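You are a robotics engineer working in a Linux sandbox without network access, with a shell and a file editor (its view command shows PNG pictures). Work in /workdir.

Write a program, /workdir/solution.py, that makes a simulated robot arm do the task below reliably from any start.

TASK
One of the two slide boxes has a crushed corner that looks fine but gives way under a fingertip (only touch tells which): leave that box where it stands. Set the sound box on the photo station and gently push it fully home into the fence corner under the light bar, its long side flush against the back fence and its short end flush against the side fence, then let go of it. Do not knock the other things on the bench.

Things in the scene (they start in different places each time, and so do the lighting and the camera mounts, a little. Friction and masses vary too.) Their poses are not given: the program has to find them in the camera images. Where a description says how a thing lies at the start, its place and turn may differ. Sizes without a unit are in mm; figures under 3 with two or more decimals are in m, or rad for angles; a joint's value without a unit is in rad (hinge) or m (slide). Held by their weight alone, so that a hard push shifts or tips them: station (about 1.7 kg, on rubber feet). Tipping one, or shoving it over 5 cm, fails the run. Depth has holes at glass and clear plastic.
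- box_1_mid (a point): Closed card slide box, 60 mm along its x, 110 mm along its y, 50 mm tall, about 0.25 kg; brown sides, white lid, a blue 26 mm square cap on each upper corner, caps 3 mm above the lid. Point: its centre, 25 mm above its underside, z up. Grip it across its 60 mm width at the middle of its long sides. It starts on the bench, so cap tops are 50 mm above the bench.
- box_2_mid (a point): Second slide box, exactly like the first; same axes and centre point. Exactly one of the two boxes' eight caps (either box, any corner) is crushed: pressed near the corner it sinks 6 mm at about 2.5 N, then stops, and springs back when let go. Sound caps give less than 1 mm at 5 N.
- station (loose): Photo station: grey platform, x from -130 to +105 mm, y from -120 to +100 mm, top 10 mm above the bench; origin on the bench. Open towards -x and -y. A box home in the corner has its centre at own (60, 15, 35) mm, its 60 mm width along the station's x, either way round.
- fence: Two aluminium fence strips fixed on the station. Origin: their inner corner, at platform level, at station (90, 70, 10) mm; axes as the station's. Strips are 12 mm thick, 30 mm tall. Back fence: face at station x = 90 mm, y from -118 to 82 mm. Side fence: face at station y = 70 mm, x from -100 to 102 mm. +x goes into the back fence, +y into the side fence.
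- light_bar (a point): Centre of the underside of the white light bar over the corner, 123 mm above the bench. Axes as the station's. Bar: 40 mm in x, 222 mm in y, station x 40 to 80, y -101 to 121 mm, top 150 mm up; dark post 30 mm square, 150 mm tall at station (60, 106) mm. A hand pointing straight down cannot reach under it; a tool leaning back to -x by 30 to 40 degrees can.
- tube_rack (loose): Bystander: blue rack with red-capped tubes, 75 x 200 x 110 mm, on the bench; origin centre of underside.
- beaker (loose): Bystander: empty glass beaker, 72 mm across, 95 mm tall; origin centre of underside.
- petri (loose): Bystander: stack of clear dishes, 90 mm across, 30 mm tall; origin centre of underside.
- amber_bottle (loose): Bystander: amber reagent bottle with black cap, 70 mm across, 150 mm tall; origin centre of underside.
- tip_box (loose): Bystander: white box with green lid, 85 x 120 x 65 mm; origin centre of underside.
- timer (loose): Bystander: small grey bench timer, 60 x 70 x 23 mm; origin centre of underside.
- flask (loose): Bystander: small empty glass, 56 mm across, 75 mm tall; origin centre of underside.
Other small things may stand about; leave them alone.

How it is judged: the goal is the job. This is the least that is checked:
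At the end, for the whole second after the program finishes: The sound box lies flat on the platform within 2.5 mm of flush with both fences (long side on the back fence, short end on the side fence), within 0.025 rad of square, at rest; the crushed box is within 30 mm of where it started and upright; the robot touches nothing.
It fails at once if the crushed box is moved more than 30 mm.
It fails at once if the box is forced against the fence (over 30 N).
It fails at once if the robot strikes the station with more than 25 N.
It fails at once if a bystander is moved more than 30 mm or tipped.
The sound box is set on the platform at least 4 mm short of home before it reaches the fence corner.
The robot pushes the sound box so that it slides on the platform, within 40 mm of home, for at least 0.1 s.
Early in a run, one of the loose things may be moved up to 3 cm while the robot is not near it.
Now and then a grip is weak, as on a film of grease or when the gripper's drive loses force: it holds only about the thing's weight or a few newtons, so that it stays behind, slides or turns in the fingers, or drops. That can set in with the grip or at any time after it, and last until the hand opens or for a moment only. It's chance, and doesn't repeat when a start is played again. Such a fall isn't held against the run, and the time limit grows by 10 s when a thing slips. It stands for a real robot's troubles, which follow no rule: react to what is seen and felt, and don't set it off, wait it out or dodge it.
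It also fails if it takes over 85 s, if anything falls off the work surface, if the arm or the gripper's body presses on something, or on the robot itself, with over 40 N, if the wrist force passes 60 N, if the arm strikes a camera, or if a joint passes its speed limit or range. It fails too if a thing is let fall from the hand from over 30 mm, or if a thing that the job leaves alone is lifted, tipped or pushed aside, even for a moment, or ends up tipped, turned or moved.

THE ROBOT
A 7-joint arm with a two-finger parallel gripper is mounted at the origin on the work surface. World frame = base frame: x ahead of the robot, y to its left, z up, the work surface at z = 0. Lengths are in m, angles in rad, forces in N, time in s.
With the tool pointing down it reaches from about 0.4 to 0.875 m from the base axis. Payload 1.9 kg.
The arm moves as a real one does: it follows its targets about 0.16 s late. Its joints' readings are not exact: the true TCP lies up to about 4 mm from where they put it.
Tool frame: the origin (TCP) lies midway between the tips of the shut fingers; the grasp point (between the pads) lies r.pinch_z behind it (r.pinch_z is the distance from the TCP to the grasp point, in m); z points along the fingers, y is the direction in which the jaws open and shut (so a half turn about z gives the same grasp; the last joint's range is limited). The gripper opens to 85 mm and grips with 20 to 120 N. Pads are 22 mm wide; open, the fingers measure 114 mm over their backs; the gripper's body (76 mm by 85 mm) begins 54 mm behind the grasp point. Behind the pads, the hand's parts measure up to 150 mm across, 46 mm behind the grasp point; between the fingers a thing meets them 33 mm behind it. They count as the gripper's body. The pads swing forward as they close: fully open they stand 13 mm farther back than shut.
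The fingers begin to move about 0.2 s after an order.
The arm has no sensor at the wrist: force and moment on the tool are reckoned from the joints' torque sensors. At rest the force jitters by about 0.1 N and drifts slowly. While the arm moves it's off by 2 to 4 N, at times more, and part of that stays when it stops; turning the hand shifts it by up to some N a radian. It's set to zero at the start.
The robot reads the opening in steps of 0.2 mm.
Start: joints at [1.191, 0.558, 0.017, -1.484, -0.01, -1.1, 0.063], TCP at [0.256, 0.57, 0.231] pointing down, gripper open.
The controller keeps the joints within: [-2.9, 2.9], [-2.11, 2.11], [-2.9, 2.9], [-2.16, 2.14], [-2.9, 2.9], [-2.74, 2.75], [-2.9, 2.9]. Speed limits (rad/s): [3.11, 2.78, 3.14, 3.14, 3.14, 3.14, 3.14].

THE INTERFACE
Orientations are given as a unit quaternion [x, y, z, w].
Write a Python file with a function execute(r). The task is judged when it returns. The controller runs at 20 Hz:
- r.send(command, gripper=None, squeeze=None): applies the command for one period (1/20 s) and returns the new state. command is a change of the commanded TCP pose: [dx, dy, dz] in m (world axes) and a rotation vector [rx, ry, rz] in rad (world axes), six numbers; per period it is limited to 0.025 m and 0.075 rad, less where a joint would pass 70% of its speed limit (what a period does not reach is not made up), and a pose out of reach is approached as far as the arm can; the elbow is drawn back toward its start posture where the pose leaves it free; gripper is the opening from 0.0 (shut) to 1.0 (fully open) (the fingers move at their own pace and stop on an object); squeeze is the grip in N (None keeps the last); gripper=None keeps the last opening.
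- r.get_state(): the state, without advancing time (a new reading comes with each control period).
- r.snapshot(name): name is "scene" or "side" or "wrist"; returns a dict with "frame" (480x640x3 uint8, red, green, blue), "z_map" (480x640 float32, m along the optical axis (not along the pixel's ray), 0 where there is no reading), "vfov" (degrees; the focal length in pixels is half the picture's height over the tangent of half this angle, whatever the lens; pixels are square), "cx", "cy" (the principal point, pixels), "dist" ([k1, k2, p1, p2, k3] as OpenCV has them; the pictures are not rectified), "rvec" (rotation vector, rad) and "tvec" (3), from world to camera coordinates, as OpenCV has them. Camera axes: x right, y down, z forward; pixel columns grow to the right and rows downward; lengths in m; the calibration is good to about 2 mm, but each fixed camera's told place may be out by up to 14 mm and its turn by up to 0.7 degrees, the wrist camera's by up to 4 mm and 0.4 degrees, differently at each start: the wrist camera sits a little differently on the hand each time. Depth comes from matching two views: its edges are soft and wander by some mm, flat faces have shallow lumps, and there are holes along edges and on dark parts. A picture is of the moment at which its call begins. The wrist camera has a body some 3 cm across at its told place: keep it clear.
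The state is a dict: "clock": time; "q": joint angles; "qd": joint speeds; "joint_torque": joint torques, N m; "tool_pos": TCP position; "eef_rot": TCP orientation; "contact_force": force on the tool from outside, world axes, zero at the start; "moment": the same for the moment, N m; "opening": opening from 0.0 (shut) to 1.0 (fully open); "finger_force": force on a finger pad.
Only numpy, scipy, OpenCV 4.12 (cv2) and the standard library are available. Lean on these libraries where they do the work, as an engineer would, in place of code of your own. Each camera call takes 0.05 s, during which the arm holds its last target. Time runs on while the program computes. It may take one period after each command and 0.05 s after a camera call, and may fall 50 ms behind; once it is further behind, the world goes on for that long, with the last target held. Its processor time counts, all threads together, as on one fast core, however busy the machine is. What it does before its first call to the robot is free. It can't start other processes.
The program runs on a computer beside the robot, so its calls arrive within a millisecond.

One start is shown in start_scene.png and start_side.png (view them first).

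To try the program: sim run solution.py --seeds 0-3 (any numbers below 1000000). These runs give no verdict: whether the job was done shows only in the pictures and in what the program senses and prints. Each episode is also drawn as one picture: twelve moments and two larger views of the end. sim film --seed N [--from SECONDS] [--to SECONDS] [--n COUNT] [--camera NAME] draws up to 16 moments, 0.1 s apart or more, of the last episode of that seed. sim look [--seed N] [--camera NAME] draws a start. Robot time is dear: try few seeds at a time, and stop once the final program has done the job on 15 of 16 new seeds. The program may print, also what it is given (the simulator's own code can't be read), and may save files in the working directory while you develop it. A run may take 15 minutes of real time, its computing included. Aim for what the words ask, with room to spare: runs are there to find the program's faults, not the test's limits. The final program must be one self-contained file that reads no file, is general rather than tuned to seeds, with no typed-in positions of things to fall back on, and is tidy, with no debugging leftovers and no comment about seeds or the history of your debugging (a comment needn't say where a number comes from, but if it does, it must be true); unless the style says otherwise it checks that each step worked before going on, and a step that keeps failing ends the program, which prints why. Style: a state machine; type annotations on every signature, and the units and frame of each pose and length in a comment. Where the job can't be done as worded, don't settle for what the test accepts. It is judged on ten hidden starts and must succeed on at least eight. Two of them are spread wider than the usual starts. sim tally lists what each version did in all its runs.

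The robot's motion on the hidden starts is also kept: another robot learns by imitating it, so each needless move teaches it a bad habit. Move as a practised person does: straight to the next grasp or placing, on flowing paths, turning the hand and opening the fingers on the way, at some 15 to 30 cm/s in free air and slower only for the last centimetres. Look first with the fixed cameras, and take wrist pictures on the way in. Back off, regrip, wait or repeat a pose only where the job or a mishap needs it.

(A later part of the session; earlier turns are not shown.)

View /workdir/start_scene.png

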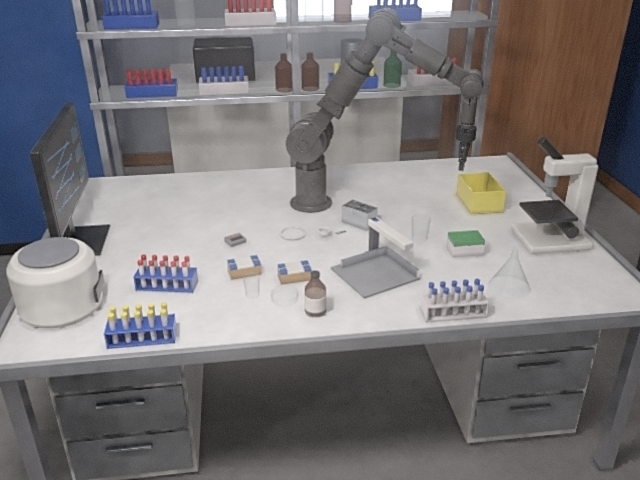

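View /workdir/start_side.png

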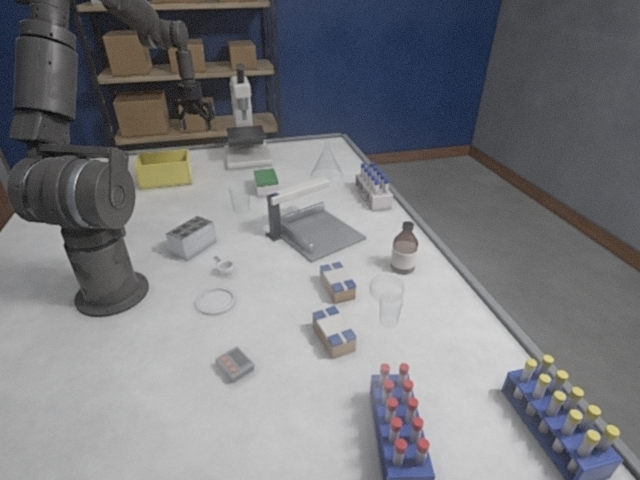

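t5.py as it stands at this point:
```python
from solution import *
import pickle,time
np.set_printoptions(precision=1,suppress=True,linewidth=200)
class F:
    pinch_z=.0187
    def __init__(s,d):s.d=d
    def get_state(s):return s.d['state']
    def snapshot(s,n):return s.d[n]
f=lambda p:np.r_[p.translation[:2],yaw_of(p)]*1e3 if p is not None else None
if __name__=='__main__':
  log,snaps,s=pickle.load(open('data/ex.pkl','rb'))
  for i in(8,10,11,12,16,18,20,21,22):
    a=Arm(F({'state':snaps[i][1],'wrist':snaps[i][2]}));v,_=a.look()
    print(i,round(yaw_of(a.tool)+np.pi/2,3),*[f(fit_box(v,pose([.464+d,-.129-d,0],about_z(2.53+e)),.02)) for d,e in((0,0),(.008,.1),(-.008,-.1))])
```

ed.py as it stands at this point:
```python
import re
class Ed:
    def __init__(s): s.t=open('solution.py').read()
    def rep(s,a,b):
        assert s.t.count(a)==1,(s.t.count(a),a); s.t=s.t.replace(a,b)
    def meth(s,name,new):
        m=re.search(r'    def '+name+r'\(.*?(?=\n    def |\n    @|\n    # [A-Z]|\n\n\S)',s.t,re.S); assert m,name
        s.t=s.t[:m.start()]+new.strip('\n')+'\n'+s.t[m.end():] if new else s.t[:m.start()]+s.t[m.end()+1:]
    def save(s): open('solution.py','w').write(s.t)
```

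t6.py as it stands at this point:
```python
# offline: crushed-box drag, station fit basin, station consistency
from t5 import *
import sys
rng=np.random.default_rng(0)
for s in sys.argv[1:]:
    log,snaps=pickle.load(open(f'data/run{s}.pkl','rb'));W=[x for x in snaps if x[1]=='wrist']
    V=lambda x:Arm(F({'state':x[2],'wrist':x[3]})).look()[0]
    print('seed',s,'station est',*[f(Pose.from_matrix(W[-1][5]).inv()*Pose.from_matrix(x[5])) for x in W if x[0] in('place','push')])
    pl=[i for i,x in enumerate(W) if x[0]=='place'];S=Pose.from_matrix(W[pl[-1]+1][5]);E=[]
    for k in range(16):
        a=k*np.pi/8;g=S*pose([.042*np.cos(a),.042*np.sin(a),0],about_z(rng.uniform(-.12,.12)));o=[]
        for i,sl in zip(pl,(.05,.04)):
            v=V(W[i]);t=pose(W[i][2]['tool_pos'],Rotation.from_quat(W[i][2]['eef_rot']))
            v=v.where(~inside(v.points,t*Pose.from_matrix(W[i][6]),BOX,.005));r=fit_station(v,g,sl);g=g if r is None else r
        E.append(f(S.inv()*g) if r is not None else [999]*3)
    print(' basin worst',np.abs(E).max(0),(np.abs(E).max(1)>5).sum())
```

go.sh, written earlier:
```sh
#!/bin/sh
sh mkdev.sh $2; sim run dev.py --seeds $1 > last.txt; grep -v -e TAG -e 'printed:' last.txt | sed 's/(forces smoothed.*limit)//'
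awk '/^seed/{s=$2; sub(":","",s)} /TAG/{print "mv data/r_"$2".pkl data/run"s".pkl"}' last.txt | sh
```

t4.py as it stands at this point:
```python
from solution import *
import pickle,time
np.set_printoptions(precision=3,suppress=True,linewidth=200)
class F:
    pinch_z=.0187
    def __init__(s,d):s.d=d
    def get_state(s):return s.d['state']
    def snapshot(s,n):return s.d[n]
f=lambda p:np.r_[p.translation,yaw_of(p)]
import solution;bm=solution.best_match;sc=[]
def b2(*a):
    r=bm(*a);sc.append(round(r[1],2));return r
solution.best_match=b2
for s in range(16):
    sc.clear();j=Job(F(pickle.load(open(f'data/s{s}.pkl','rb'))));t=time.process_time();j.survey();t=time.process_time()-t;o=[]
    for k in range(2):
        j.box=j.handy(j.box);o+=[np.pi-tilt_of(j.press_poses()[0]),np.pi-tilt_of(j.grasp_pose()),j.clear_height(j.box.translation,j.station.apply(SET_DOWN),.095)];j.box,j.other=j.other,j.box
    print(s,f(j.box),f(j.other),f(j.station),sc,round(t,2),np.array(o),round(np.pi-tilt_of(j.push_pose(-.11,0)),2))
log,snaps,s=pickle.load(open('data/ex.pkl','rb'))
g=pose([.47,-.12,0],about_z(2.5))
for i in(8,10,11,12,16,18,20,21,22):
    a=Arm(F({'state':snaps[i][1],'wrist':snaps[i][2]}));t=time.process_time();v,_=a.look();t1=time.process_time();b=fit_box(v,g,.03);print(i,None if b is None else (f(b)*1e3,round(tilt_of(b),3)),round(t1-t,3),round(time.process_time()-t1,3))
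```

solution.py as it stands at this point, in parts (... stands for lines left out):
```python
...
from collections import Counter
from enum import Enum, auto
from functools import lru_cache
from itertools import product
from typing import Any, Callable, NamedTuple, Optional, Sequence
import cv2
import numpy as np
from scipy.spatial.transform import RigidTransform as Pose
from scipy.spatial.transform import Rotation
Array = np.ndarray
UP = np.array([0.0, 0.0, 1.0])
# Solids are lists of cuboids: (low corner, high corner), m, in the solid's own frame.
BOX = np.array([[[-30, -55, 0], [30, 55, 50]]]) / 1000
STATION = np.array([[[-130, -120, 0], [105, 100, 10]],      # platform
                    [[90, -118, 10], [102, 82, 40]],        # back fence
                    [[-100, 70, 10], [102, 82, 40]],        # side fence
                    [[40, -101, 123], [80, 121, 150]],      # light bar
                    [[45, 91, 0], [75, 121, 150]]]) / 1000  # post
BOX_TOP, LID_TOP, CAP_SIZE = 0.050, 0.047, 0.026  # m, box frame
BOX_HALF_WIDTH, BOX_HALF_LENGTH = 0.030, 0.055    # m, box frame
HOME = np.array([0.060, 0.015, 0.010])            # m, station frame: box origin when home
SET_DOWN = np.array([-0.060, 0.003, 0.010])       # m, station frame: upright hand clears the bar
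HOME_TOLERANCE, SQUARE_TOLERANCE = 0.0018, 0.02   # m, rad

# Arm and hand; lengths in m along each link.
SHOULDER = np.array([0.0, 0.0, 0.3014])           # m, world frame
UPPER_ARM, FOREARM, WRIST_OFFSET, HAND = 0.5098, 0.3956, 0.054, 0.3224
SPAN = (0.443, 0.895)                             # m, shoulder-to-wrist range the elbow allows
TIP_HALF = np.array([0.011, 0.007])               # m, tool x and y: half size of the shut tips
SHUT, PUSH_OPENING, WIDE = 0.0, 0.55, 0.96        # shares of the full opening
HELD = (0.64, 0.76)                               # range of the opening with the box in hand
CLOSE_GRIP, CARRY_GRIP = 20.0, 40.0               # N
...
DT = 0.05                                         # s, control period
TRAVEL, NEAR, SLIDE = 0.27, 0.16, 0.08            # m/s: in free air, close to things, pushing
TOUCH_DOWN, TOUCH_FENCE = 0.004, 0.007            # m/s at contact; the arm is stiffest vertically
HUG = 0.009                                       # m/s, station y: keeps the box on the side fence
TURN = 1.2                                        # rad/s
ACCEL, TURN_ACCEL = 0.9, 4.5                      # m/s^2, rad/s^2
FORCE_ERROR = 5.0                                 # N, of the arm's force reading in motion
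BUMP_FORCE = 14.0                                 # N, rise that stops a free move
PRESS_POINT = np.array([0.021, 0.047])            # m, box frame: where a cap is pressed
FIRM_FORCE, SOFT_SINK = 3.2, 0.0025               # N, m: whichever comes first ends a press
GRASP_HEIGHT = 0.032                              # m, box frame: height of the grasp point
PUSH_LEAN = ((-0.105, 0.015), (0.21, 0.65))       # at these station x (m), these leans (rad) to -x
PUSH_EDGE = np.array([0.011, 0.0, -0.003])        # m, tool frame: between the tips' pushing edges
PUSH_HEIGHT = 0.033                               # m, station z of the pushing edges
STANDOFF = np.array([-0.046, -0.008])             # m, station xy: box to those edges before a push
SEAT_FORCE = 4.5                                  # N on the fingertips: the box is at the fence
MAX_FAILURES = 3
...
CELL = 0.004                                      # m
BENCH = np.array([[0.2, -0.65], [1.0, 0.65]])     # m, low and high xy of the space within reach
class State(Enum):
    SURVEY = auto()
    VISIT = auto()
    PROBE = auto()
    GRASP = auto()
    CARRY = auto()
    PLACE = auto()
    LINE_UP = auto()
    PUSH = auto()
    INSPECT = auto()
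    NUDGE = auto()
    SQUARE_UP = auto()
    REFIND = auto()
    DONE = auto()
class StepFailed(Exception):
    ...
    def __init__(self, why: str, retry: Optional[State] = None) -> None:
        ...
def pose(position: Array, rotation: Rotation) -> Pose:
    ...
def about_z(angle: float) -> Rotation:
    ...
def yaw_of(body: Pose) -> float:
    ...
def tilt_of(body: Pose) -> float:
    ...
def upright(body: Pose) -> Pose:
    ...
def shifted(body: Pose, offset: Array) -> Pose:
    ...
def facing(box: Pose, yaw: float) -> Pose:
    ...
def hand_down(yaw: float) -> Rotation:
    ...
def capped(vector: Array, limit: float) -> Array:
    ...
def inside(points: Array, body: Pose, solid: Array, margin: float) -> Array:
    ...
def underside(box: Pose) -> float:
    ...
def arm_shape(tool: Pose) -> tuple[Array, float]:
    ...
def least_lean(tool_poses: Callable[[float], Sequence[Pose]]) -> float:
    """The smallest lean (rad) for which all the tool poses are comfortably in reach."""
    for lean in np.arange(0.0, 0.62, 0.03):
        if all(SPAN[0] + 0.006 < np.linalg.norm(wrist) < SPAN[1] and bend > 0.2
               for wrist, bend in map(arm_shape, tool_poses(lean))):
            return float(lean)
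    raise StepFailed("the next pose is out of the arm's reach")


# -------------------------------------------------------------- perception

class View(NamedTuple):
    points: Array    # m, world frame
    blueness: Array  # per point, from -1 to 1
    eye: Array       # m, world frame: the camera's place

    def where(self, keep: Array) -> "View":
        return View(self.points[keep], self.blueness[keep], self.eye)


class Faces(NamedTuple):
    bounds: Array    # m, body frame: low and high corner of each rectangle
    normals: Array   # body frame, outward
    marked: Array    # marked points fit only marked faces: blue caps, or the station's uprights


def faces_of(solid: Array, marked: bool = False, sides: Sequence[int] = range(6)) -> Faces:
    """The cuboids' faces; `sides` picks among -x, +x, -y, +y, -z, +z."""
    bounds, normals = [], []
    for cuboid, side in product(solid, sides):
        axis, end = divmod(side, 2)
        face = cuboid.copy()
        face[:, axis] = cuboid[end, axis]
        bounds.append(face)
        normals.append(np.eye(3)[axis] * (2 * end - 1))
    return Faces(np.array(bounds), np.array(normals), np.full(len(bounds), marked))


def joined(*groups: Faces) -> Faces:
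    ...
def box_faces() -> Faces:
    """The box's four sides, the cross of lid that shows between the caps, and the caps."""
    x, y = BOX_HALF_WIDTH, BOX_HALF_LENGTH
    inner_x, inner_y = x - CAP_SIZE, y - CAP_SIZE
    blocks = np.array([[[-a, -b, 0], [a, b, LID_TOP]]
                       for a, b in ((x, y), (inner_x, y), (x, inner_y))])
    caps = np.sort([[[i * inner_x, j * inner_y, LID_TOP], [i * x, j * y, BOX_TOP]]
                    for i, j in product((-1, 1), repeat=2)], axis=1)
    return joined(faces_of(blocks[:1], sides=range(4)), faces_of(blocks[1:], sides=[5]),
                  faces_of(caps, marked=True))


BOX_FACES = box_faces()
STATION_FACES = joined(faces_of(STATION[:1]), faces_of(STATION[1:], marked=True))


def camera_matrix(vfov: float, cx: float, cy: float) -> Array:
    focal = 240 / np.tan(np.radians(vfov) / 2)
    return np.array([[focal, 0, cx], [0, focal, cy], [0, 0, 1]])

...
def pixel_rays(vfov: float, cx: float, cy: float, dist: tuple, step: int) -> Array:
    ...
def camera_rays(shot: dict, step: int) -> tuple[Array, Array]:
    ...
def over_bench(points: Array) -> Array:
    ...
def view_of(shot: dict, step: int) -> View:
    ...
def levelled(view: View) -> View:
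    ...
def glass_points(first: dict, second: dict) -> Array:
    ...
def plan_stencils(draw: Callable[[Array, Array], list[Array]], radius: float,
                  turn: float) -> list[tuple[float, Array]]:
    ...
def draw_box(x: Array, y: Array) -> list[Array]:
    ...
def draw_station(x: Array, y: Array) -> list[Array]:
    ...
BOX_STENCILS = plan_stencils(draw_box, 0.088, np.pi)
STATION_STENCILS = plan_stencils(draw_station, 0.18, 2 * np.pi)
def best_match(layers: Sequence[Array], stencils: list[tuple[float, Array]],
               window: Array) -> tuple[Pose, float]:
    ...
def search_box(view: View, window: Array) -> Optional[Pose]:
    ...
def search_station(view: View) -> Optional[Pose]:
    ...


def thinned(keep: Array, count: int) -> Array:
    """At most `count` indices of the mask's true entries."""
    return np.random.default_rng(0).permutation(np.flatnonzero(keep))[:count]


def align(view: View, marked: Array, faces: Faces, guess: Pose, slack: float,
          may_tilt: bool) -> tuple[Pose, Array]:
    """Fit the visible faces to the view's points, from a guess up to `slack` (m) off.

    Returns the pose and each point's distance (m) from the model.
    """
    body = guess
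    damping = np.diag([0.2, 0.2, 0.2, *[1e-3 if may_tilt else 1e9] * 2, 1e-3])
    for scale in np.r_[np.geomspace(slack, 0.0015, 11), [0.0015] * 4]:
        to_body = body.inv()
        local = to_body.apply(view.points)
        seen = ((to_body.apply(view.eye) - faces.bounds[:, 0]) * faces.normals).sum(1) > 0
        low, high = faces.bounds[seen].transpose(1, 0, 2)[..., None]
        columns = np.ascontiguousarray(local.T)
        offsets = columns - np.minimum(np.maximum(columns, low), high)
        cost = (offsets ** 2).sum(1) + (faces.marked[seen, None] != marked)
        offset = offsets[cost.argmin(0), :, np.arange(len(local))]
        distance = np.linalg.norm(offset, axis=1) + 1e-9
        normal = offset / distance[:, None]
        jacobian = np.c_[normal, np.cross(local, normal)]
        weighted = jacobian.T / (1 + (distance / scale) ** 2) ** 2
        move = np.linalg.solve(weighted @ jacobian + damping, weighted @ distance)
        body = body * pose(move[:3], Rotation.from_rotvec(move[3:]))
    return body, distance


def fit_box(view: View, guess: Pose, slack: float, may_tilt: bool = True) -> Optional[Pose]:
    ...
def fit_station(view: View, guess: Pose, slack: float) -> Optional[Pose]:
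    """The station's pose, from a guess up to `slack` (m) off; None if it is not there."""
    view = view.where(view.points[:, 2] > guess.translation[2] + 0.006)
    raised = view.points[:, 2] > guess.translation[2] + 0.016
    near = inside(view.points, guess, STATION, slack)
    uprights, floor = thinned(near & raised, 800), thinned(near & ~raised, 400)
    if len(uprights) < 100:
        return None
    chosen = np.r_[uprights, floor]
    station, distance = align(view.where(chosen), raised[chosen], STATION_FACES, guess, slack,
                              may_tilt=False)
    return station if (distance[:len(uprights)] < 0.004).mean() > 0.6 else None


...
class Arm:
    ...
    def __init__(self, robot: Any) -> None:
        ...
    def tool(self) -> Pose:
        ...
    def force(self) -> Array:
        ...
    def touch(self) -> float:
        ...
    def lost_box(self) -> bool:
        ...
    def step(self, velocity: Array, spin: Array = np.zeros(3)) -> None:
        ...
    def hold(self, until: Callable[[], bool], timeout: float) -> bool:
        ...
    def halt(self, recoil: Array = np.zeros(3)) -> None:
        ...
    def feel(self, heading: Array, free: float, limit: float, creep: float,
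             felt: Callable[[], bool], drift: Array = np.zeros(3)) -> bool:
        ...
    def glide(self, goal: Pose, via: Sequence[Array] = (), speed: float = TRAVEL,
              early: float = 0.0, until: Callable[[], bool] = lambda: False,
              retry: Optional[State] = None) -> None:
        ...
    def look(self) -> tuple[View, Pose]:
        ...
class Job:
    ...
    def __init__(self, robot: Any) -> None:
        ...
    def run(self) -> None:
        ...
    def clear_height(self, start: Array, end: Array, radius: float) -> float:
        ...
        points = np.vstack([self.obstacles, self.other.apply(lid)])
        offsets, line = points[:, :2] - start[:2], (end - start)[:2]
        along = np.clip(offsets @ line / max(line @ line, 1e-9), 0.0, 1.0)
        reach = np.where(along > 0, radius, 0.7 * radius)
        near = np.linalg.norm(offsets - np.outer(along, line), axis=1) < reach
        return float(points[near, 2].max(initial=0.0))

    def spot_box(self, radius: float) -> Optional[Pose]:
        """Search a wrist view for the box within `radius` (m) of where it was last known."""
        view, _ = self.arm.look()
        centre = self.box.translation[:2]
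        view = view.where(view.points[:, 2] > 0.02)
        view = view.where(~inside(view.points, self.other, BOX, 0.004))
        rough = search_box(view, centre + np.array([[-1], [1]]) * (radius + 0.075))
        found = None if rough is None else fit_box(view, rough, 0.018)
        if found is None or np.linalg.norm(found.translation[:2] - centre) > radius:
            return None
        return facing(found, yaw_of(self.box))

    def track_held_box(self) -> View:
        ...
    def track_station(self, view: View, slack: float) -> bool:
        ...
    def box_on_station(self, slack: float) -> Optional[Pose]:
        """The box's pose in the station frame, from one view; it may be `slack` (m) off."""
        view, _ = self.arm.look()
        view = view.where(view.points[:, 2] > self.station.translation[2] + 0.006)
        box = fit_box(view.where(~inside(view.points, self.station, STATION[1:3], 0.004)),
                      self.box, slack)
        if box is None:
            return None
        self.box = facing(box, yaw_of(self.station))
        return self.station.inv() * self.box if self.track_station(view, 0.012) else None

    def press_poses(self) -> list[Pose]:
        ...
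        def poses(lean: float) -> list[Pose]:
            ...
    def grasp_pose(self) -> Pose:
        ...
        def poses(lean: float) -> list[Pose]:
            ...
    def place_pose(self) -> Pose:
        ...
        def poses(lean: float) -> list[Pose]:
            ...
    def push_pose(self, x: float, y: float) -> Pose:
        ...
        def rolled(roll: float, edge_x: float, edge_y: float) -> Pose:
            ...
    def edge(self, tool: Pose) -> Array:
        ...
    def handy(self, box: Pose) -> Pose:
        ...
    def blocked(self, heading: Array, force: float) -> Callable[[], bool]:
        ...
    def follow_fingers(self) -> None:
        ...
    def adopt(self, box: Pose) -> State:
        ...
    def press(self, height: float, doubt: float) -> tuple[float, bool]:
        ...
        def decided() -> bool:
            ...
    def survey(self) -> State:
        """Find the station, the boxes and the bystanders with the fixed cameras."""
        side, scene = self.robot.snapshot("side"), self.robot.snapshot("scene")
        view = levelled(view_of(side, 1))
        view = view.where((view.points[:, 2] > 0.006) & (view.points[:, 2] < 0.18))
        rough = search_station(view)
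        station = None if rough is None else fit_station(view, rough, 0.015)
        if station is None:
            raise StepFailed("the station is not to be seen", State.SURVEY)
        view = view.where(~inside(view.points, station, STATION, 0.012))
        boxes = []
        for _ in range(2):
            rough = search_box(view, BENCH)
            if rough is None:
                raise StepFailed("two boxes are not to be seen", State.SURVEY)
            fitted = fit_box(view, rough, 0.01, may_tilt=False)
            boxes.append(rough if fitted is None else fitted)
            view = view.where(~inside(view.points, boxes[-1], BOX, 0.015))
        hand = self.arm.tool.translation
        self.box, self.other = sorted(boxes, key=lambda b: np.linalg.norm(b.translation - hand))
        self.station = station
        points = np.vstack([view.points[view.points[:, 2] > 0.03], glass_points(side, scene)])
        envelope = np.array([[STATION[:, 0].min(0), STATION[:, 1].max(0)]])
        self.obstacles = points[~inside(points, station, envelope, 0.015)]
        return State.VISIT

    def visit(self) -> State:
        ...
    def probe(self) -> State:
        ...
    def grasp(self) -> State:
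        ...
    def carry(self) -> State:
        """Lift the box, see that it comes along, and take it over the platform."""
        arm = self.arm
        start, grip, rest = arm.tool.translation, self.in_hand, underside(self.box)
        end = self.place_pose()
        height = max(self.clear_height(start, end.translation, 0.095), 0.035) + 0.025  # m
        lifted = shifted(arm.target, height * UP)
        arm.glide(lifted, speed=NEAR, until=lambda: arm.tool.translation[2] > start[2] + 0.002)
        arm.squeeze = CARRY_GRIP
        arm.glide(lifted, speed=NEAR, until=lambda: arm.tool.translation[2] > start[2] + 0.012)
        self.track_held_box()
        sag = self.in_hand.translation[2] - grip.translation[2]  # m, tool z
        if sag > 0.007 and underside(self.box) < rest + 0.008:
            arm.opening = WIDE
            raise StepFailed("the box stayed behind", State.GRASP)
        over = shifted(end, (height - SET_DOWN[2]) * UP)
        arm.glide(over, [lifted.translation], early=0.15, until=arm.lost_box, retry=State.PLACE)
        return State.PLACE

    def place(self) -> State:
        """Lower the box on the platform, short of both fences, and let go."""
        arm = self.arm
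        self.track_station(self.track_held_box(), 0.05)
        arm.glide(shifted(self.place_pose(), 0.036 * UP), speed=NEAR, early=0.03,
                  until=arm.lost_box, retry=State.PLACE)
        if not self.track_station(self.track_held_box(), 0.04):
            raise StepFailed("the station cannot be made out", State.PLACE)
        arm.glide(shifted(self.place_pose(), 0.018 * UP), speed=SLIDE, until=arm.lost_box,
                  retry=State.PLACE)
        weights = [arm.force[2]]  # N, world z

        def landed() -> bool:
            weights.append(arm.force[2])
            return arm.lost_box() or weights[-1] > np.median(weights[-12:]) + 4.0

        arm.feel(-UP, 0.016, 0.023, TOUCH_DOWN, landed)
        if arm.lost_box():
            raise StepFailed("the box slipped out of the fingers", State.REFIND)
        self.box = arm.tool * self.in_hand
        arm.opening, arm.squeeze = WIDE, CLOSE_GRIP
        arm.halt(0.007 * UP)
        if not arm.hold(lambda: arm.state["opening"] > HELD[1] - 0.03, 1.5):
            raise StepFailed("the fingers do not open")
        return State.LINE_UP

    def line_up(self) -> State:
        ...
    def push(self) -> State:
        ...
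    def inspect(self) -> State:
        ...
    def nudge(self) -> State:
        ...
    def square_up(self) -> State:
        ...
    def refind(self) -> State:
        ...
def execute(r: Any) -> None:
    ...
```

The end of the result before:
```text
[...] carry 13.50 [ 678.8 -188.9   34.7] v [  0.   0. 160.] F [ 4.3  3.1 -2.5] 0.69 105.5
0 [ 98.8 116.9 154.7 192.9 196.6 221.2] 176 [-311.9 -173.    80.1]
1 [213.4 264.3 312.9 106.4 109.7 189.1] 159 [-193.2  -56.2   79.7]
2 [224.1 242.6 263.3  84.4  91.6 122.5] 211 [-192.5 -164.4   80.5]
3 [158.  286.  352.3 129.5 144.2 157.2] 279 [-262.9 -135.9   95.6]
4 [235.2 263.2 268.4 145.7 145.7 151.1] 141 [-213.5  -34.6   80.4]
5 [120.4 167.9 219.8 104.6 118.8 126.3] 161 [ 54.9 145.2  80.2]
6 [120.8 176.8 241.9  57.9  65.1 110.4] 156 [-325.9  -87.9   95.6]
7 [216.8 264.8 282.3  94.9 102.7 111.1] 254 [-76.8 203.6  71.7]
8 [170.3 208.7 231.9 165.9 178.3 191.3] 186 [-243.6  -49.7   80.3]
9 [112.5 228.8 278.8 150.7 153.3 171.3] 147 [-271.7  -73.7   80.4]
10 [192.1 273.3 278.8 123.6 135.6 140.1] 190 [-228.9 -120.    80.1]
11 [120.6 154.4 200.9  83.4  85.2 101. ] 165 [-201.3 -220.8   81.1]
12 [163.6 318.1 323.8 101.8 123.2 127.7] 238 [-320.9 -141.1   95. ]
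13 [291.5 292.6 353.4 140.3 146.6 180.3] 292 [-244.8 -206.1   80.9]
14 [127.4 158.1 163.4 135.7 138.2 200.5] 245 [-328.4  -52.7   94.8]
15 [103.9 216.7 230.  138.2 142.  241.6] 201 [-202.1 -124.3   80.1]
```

```bash
cd /workdir; cat > t8.py <<'E'
from t5 import *
log,snaps=pickle.load(open(f'data/run13.pkl','rb'));W=[x for x in snaps if x[1]=='wrist']
pl=[i for i,x in enumerate(W) if x[0]=='place'];S=Pose.from_matrix(W[pl[-1]+1][5]);ims=[]
for i in pl:
    v,t=Arm(F({'state':W[i][2],'wrist':W[i][3]})).look();v=v.where(~inside(v.points,t*Pose.from_matrix(W[i][6]),BOX,.005))
    for d in((0,.04),(0,-.04),(.04,0),(-.04,0),(0,0)):
        r=fit_station(v,S*pose([*d,0],about_z(0)),.05);print(i,d,None if r is None else f(S.inv()*r))
    l=S.inv().apply(v.points);im=np.zeros((480,640,3),np.uint8);col=cv2.applyColorMap(np.clip(l[:,2]*2500+20,0,255).astype(np.uint8),cv2.COLORMAP_TURBO)[:,0]
    for j in np.argsort(l[:,2]):cv2.circle(im,(int(400+l[j,0]*1400),int(240-l[j,1]*1400)),1,col[j].tolist(),-1)
    ims.append(np.hstack([W[i][3]['frame'][...,::-1],im]))
cv2.imwrite('pics/x.png',np.vstack(ims))
E
python3 t8.py
```

View /workdir/pics/x.png

```text
5 (0, 0.04) [-0.1 -0.5 -2.3]
5 (0, -0.04) None
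5 (0.04, 0) [-0.1 -0.5 -2.3]
5 (-0.04, 0) [-0.1 -0.5 -2.3]
5 (0, 0) [-0.1 -0.5 -2.3]
6 (0, 0.04) [ 0.1 -0.1 -0.5]
6 (0, -0.04) [  0.1 -20.9  -0.7]
6 (0.04, 0) [ 0.1  0.  -0.3]
6 (-0.04, 0) [ 0.1 -0.1 -0.5]
6 (0, 0) [ 0.1 -0.1 -0.5]
```

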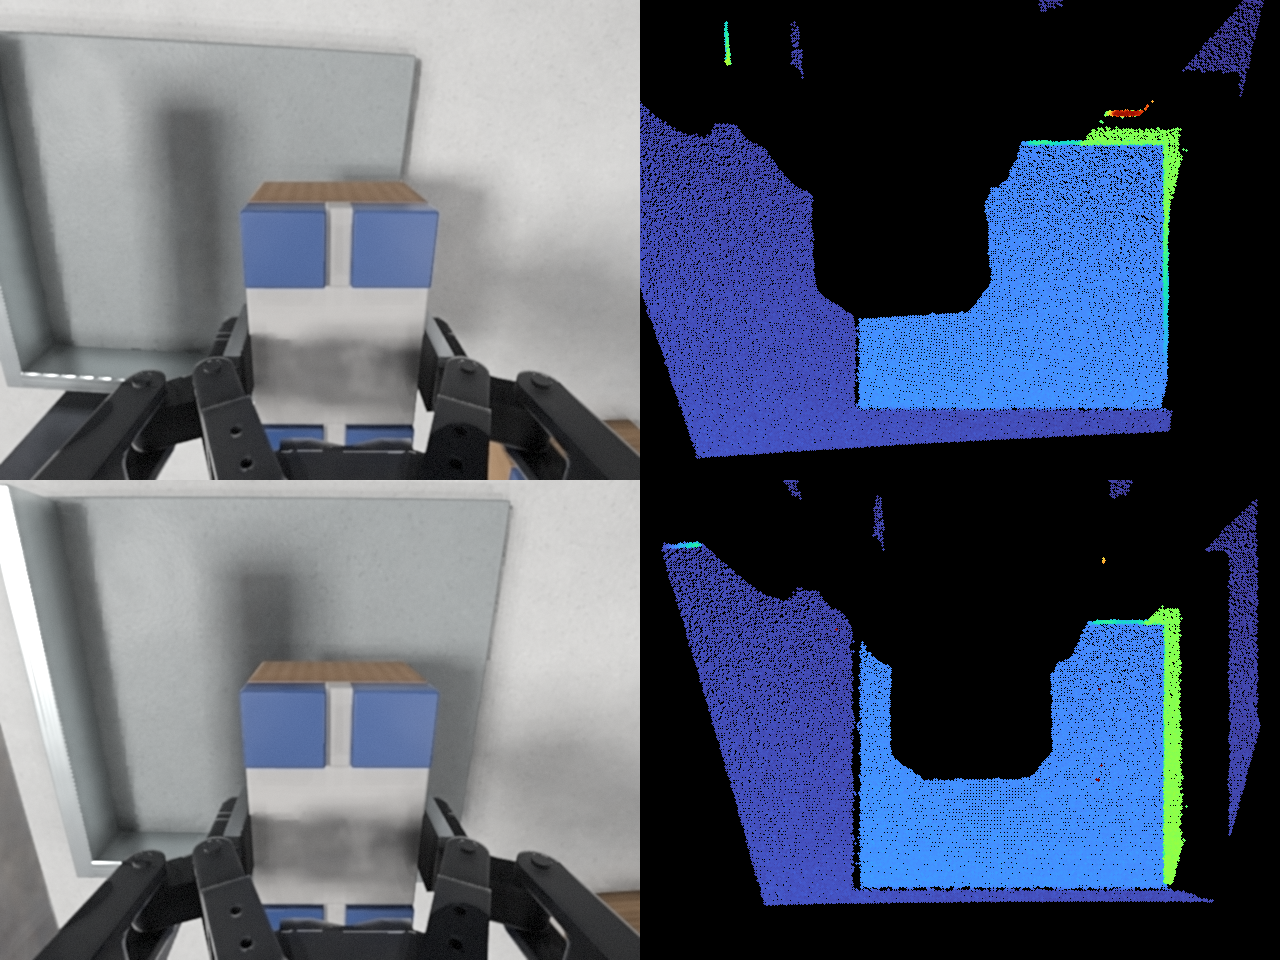

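```bash
cd /workdir; python3 - <<'E'
from ed import Ed
e=Ed()
e.rep("    marked: Array    # marked points fit only marked faces: blue caps, or the station's uprights\n","    kind: Array      # a point is only fitted to faces of its own kind\n")
e.rep("marked: bool = False,","kind: int = 0,")
e.rep("np.full(len(bounds), marked))","np.full(len(bounds), kind))")
e.rep('''"""The box's four sides, the cross of lid that shows between the caps, and the caps."""''','''"""Kinds: 0 the sides and the cross of lid that shows between the caps, 1 the blue caps."""''')
e.rep("faces_of(caps, marked=True))\n",'''faces_of(caps, kind=1))


def station_faces() -> Faces:
    """Kinds: 0 the bench around the platform, 1 the platform, 2 the fences, 4 the light bar."""
    (x0, y0, _), (x1, y1, _) = STATION[0]
    bench = np.array([[[-1, -1, 0], [x0, 1, 0]], [[x1, -1, 0], [1, 1, 0]],
                      [[-1, -1, 0], [1, y0, 0]], [[-1, y1, 0], [1, 1, 0]]])
    return joined(faces_of(bench, sides=[5]), faces_of(STATION[:1], kind=1),
                  faces_of(STATION[1:3], kind=2), faces_of(STATION[3:4], kind=4))
''')
e.rep("BOX_FACES = box_faces()\nSTATION_FACES = joined(faces_of(STATION[:1]), faces_of(STATION[1:], marked=True))","BOX_FACES, STATION_FACES = box_faces(), station_faces()\nSTATION_LEVELS = (0.005, 0.016, 0.046, 0.118)  # m, station z: bounds between the kinds")
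e.rep("def align(view: View, marked: Array,","def align(view: View, kind: Array,")
e.rep("(faces.marked[seen, None] != marked)","(faces.kind[seen, None] != kind)")
a=e.t.index("    view = view.where(view.points[:, 2] > guess.translation[2] + 0.006)\n    raised");b=e.t.index("    return station if (distance")
e.t=e.t[:a]+'''    kind = np.digitize(view.points[:, 2] - guess.translation[2], STATION_LEVELS)
    near = inside(view.points, guess, STATION_ENVELOPE, slack)
    uprights = thinned(near & ((kind == 2) | (kind == 4)), 600)
    platform, bench = thinned(near & (kind == 1), 400), thinned(near & (kind == 0), 300)
    if len(uprights) + len(platform) < 300:
        return None
    chosen = np.r_[uprights, platform, bench]
    station, distance = align(view.where(chosen), kind[chosen], STATION_FACES, guess, slack,
                              may_tilt=False)
'''+e.t[b:]
e.rep("return station if (distance[:len(uprights)] < 0.004).mean() > 0.6 else None","on_it = inside(view.points[chosen], station, STATION_ENVELOPE, 0.01)\n    return station if (distance[on_it] < 0.005).sum() > max(0.8 * on_it.sum(), 200) else None")
e.rep("BOX_TOP, LID_TOP","STATION_ENVELOPE = np.array([[STATION[:, 0].min(0), STATION[:, 1].max(0)]])\nBOX_TOP, LID_TOP")
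e.rep("        view = view.where((view.points[:, 2] > 0.006) & (view.points[:, 2] < 0.18))\n","")
e.rep("        view = view.where(~inside(view.points, station, STATION, 0.012))\n","        view = view.where((view.points[:, 2] > 0.02) & (view.points[:, 2] < 0.18))\n        view = view.where(~inside(view.points, station, STATION[1:], 0.012))\n")
e.rep('''        envelope = np.array([[STATION[:, 0].min(0), STATION[:, 1].max(0)]])
        self.obstacles = points[~inside(points, station, envelope, 0.015)]''','''        points = np.unique((points / 0.008).round(), axis=0) * 0.008
        self.obstacles = points[~inside(points, station, STATION_ENVELOPE, 0.015)]''')
e.rep('''        view = view.where(view.points[:, 2] > self.station.translation[2] + 0.006)
        box = fit_box(view.where(~inside(view.points, self.station, STATION[1:3], 0.004)),
''','''        raised = view.where(view.points[:, 2] > self.station.translation[2] + 0.02)
        box = fit_box(raised.where(~inside(raised.points, self.station, STATION[1:], 0.004)),
''')
e.rep('''    def spot_box(''','''    def carry_route(self, start: Array, end: Array) -> tuple[list[Array], float]:
        """The shortest way over or round the things between two places (m, world frame).

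        Returns the bend to make, if any (m, world frame), and the world z (m) to be cleared.
        """
        line = (end - start) * [1, 1, 0]
        across = np.cross(UP, line) / max(np.linalg.norm(line), 1e-9)
        bends = [start + share * line + aside * across for share, aside
                 in product((0.35, 0.65), (-0.15, -0.1, -0.05, 0.05, 0.1, 0.15))]
        routes = [[]] + [[bend] for bend in bends if 0.45 < np.hypot(*bend[:2]) < 0.8
                         and self.station.inv().apply(bend)[0] < STATION[0, 0, 0]]
        heights, costs = [], []
        for route in routes:
            legs = list(zip([start, *route], [*route, end]))
            heights.append(max(0.035, *(self.clear_height(a, b, 0.1) for a, b in legs)))
            costs.append(sum(np.linalg.norm(b - a) for a, b in legs) + 2 * heights[-1])
        best = int(np.argmin(costs))
        return routes[best], heights[best]

    def spot_box(''')
e.rep('''        height = max(self.clear_height(start, end.translation, 0.095), 0.035) + 0.025  # m
        lifted = shifted(arm.target, height * UP)
''','''        bends, tallest = self.carry_route(start, end.translation)
        lifted = shifted(arm.target, (tallest + 0.022 - rest) * UP)
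''')
e.rep('''        over = shifted(end, (height - SET_DOWN[2]) * UP)
        arm.glide(over, [lifted.translation], early=0.15,''','''        *via, over = (np.r_[spot[:2], lifted.translation[2]]
                      for spot in (start, *bends, end.translation))
        arm.glide(pose(over, end.rotation), via, early=0.15,''')
e.rep("until=arm.lost_box, retry=State.PLACE)\n        return State.PLACE","until=arm.lost_box,\n                  retry=State.PLACE)\n        return State.PLACE")
e.save()
E
python3 t6.py 2 3 13;  sed -i 's/j.clear_height(j.box.translation,j.station.apply(SET_DOWN),.095)/(lambda r:len(r[0])+r[1])(j.carry_route(j.box.translation,j.station.apply(SET_DOWN)))/' t4.py; python3 t4.py | head -16 | cut -c1-3,58-; sh go.sh 0-1; sh go.sh 4-6; sh go.sh 11
```

```text
seed 2 station est [-27.6   9.7  12.3] [-4.8  3.   5.7] [2.3 3.9 0.6] [ 0.3 -0.8  0.1]
 basin worst [0.1 0.1 1.5] 0
seed 3 station est [ 0.4 -0.8 -3.7] [ 1.7 -0.1 -2.1] [ 1.8  0.1 -0.2] [ 0.1 -0.3  0.6]
 basin worst [0.1 0.1 0.5] 0
seed 13 station est [20.4 13.8 21.4] [-0.4  1.6  1.4] [-0.3  2.1  3.3] [-0.  -0.9  0.1]
 basin worst [0.  0.2 1.2] 0
0 [003] [0.479 0.076 0.    1.606] [0.83, 0.92, 0.88] 0.92 [0.    0.    0.035 0.    0.    0.049] 0.21
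1 [247] [0.616 0.139 0.    1.976] [0.77, 0.92, 0.89] 0.78 [0.    0.    0.035 0.    0.    0.05 ] 0.21
2 [069] [ 0.618  0.17  -0.     1.645] [0.78, 0.59, 0.52] 0.78 [0.    0.    0.035 0.    0.    1.049] 0.21
3 [565] [ 0.569  0.138 -0.     1.829] [0.79, 0.89, 0.8] 0.77 [0.18  0.091 0.035 0.    0.    1.035] 0.21
4 [138] [ 0.657  0.203 -0.     1.64 ] [0.74, 0.92, 0.87] 0.77 [0.03  0.    1.035 0.    0.    1.05 ] 0.21
5 [833] [ 0.527  0.321 -0.     1.707] [0.73, 0.89, 0.88] 0.77 [0.    0.    0.035 0.    0.    0.051] 0.21
6 [188] [ 0.622  0.31  -0.     1.745] [0.72, 0.93, 0.92] 0.77 [0.    0.    0.035 0.    0.    0.08 ] 0.21
7 [218] [ 0.452  0.299 -0.     1.688] [0.79, 0.93, 0.87] 0.76 [0.03  0.    0.035 0.    0.    0.05 ] 0.21
8 [855] [ 0.576  0.144 -0.     1.908] [0.77, 0.91, 0.88] 0.76 [0.    0.    0.035 0.    0.    0.05 ] 0.21
9 [494] [ 0.612  0.238 -0.     1.917] [0.76, 0.91, 0.89] 0.76 [0.    0.    0.035 0.    0.    0.051] 0.21
10 .84 ] [ 0.633  0.185 -0.     1.653] [0.79, 0.91, 0.8] 0.77 [0.    0.    0.035 0.    0.    0.05 ] 0.21
11 .941] [ 0.538  0.153 -0.     1.632] [0.77, 0.88, 0.85] 0.78 [0.    0.    0.035 0.    0.    0.049] 0.21
12 .87 ] [0.579 0.286 0.    1.679] [0.81, 0.9, 0.86] 0.76 [0.12  0.    0.035 0.    0.    1.035] 0.21
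13 .003] [ 0.497  0.22  -0.     1.723] [0.8, 0.89, 0.59] 0.78 [0.27  0.151 0.035 0.    0.    0.035] 0.21
14 .013] [ 0.619  0.258 -0.     1.941] [0.75, 0.9, 0.84] 0.77 [0.    0.    0.035 0.    0.    0.05 ] 0.21
15 .221] [0.633 0.197 0.    1.613] [0.81, 0.92, 0.87] 0.77 [0.    0.    0.035 0.    0.    0.049] 0.21
seed 0: ran (27.22 s, 0.88 s of it while the program computed)
  peaks : {'wrist_N': 9.27, 'joint_speed': 0.38}
    Cap 4 of the first box gave way: the other box is sound.
    Measured gaps -0.0 mm (back) and -0.9 mm (side), -0.001 rad off square.
    The sound box is home.
    survey@0.0:0N visit@1.0:4N probe@4.2:10N visit@14.3:4N grasp@15.2:9N carry@16.5:10N place@18.0:11N line_up@20.7:9N push@22.6:8N inspect@25.4:8N
seed 1: ran (27.97 s, 0.88 s of it while the program computed)
  peaks : {'wrist_N': 14.28, 'joint_speed': 0.37}
    Cap 4 of the first box gave way: the other box is sound.
    Measured gaps 0.0 mm (back) and 0.0 mm (side), 0.001 rad off square.
    The sound box is home.
    survey@0.0:0N visit@1.0:7N probe@4.1:18N visit@14.1:8N grasp@15.9:9N carry@17.1:10N place@18.9:7N line_up@21.4:7N push@23.4:12N inspect@26.1:9N
seed 0 drawn, picture: /workdir/pics/film_24_0.png
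seed 1 drawn, picture: /workdir/pics/film_24_1.png
2 run
seed 4: ran (26.12 s, 0.92 s of it while the program computed)
  peaks : {'wrist_N': 15.31, 'joint_speed': 0.4}
    Cap 4 of the first box gave way: the other box is sound.
    Measured gaps 0.3 mm (back) and -0.2 mm (side), 0.004 rad off square.
    The sound box is home.
    survey@0.0:0N visit@1.0:6N probe@4.1:18N visit@13.7:4N grasp@14.4:16N carry@15.7:7N place@17.7:13N line_up@19.5:8N push@21.5:11N inspect@24.3:6N
seed 5: ran (25.46 s, 0.91 s of it while the program computed)
  peaks : {'wrist_N': 15.25, 'joint_speed': 0.38}
    All four caps of the first box are firm: it is sound.
    Measured gaps 0.9 mm (back) and -0.3 mm (side), 0.006 rad off square.
    The sound box is home.
    survey@0.0:0N visit@1.0:4N probe@4.1:16N grasp@13.3:13N carry@14.8:6N place@16.8:16N line_up@19.0:6N push@21.0:13N inspect@23.6:10N
seed 6: ran (26.32 s, 0.92 s of it while the program computed)
  peaks : {'wrist_N': 10.61, 'joint_speed': 0.39}
    All four caps of the first box are firm: it is sound.
    Measured gaps 0.2 mm (back) and 0.4 mm (side), 0.001 rad off square.
    The sound box is home.
    survey@0.0:0N visit@1.0:9N probe@4.3:13N grasp@13.7:13N carry@15.2:11N place@17.4:6N line_up@19.8:6N push@21.7:8N inspect@24.5:9N
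seed 4 drawn, picture: /workdir/pics/film_27_4.png
seed 5 drawn, picture: /workdir/pics/film_27_5.png
seed 6 drawn, picture: /workdir/pics/film_27_6.png
3 run
seed 11: ran (24.51 s, 0.86 s of it while the program computed)
  peaks : {'wrist_N': 10.47, 'joint_speed': 0.39}
    All four caps of the first box are firm: it is sound.
    Measured gaps -0.0 mm (back) and -0.1 mm (side), 0.001 rad off square.
    The sound box is home.
    survey@0.0:0N visit@1.0:5N probe@3.9:12N grasp@12.9:16N carry@14.5:5N place@15.7:6N line_up@18.0:4N push@19.9:13N inspect@22.7:7N
seed 11 drawn, picture: /workdir/pics/film_28_11.png
1 run
```

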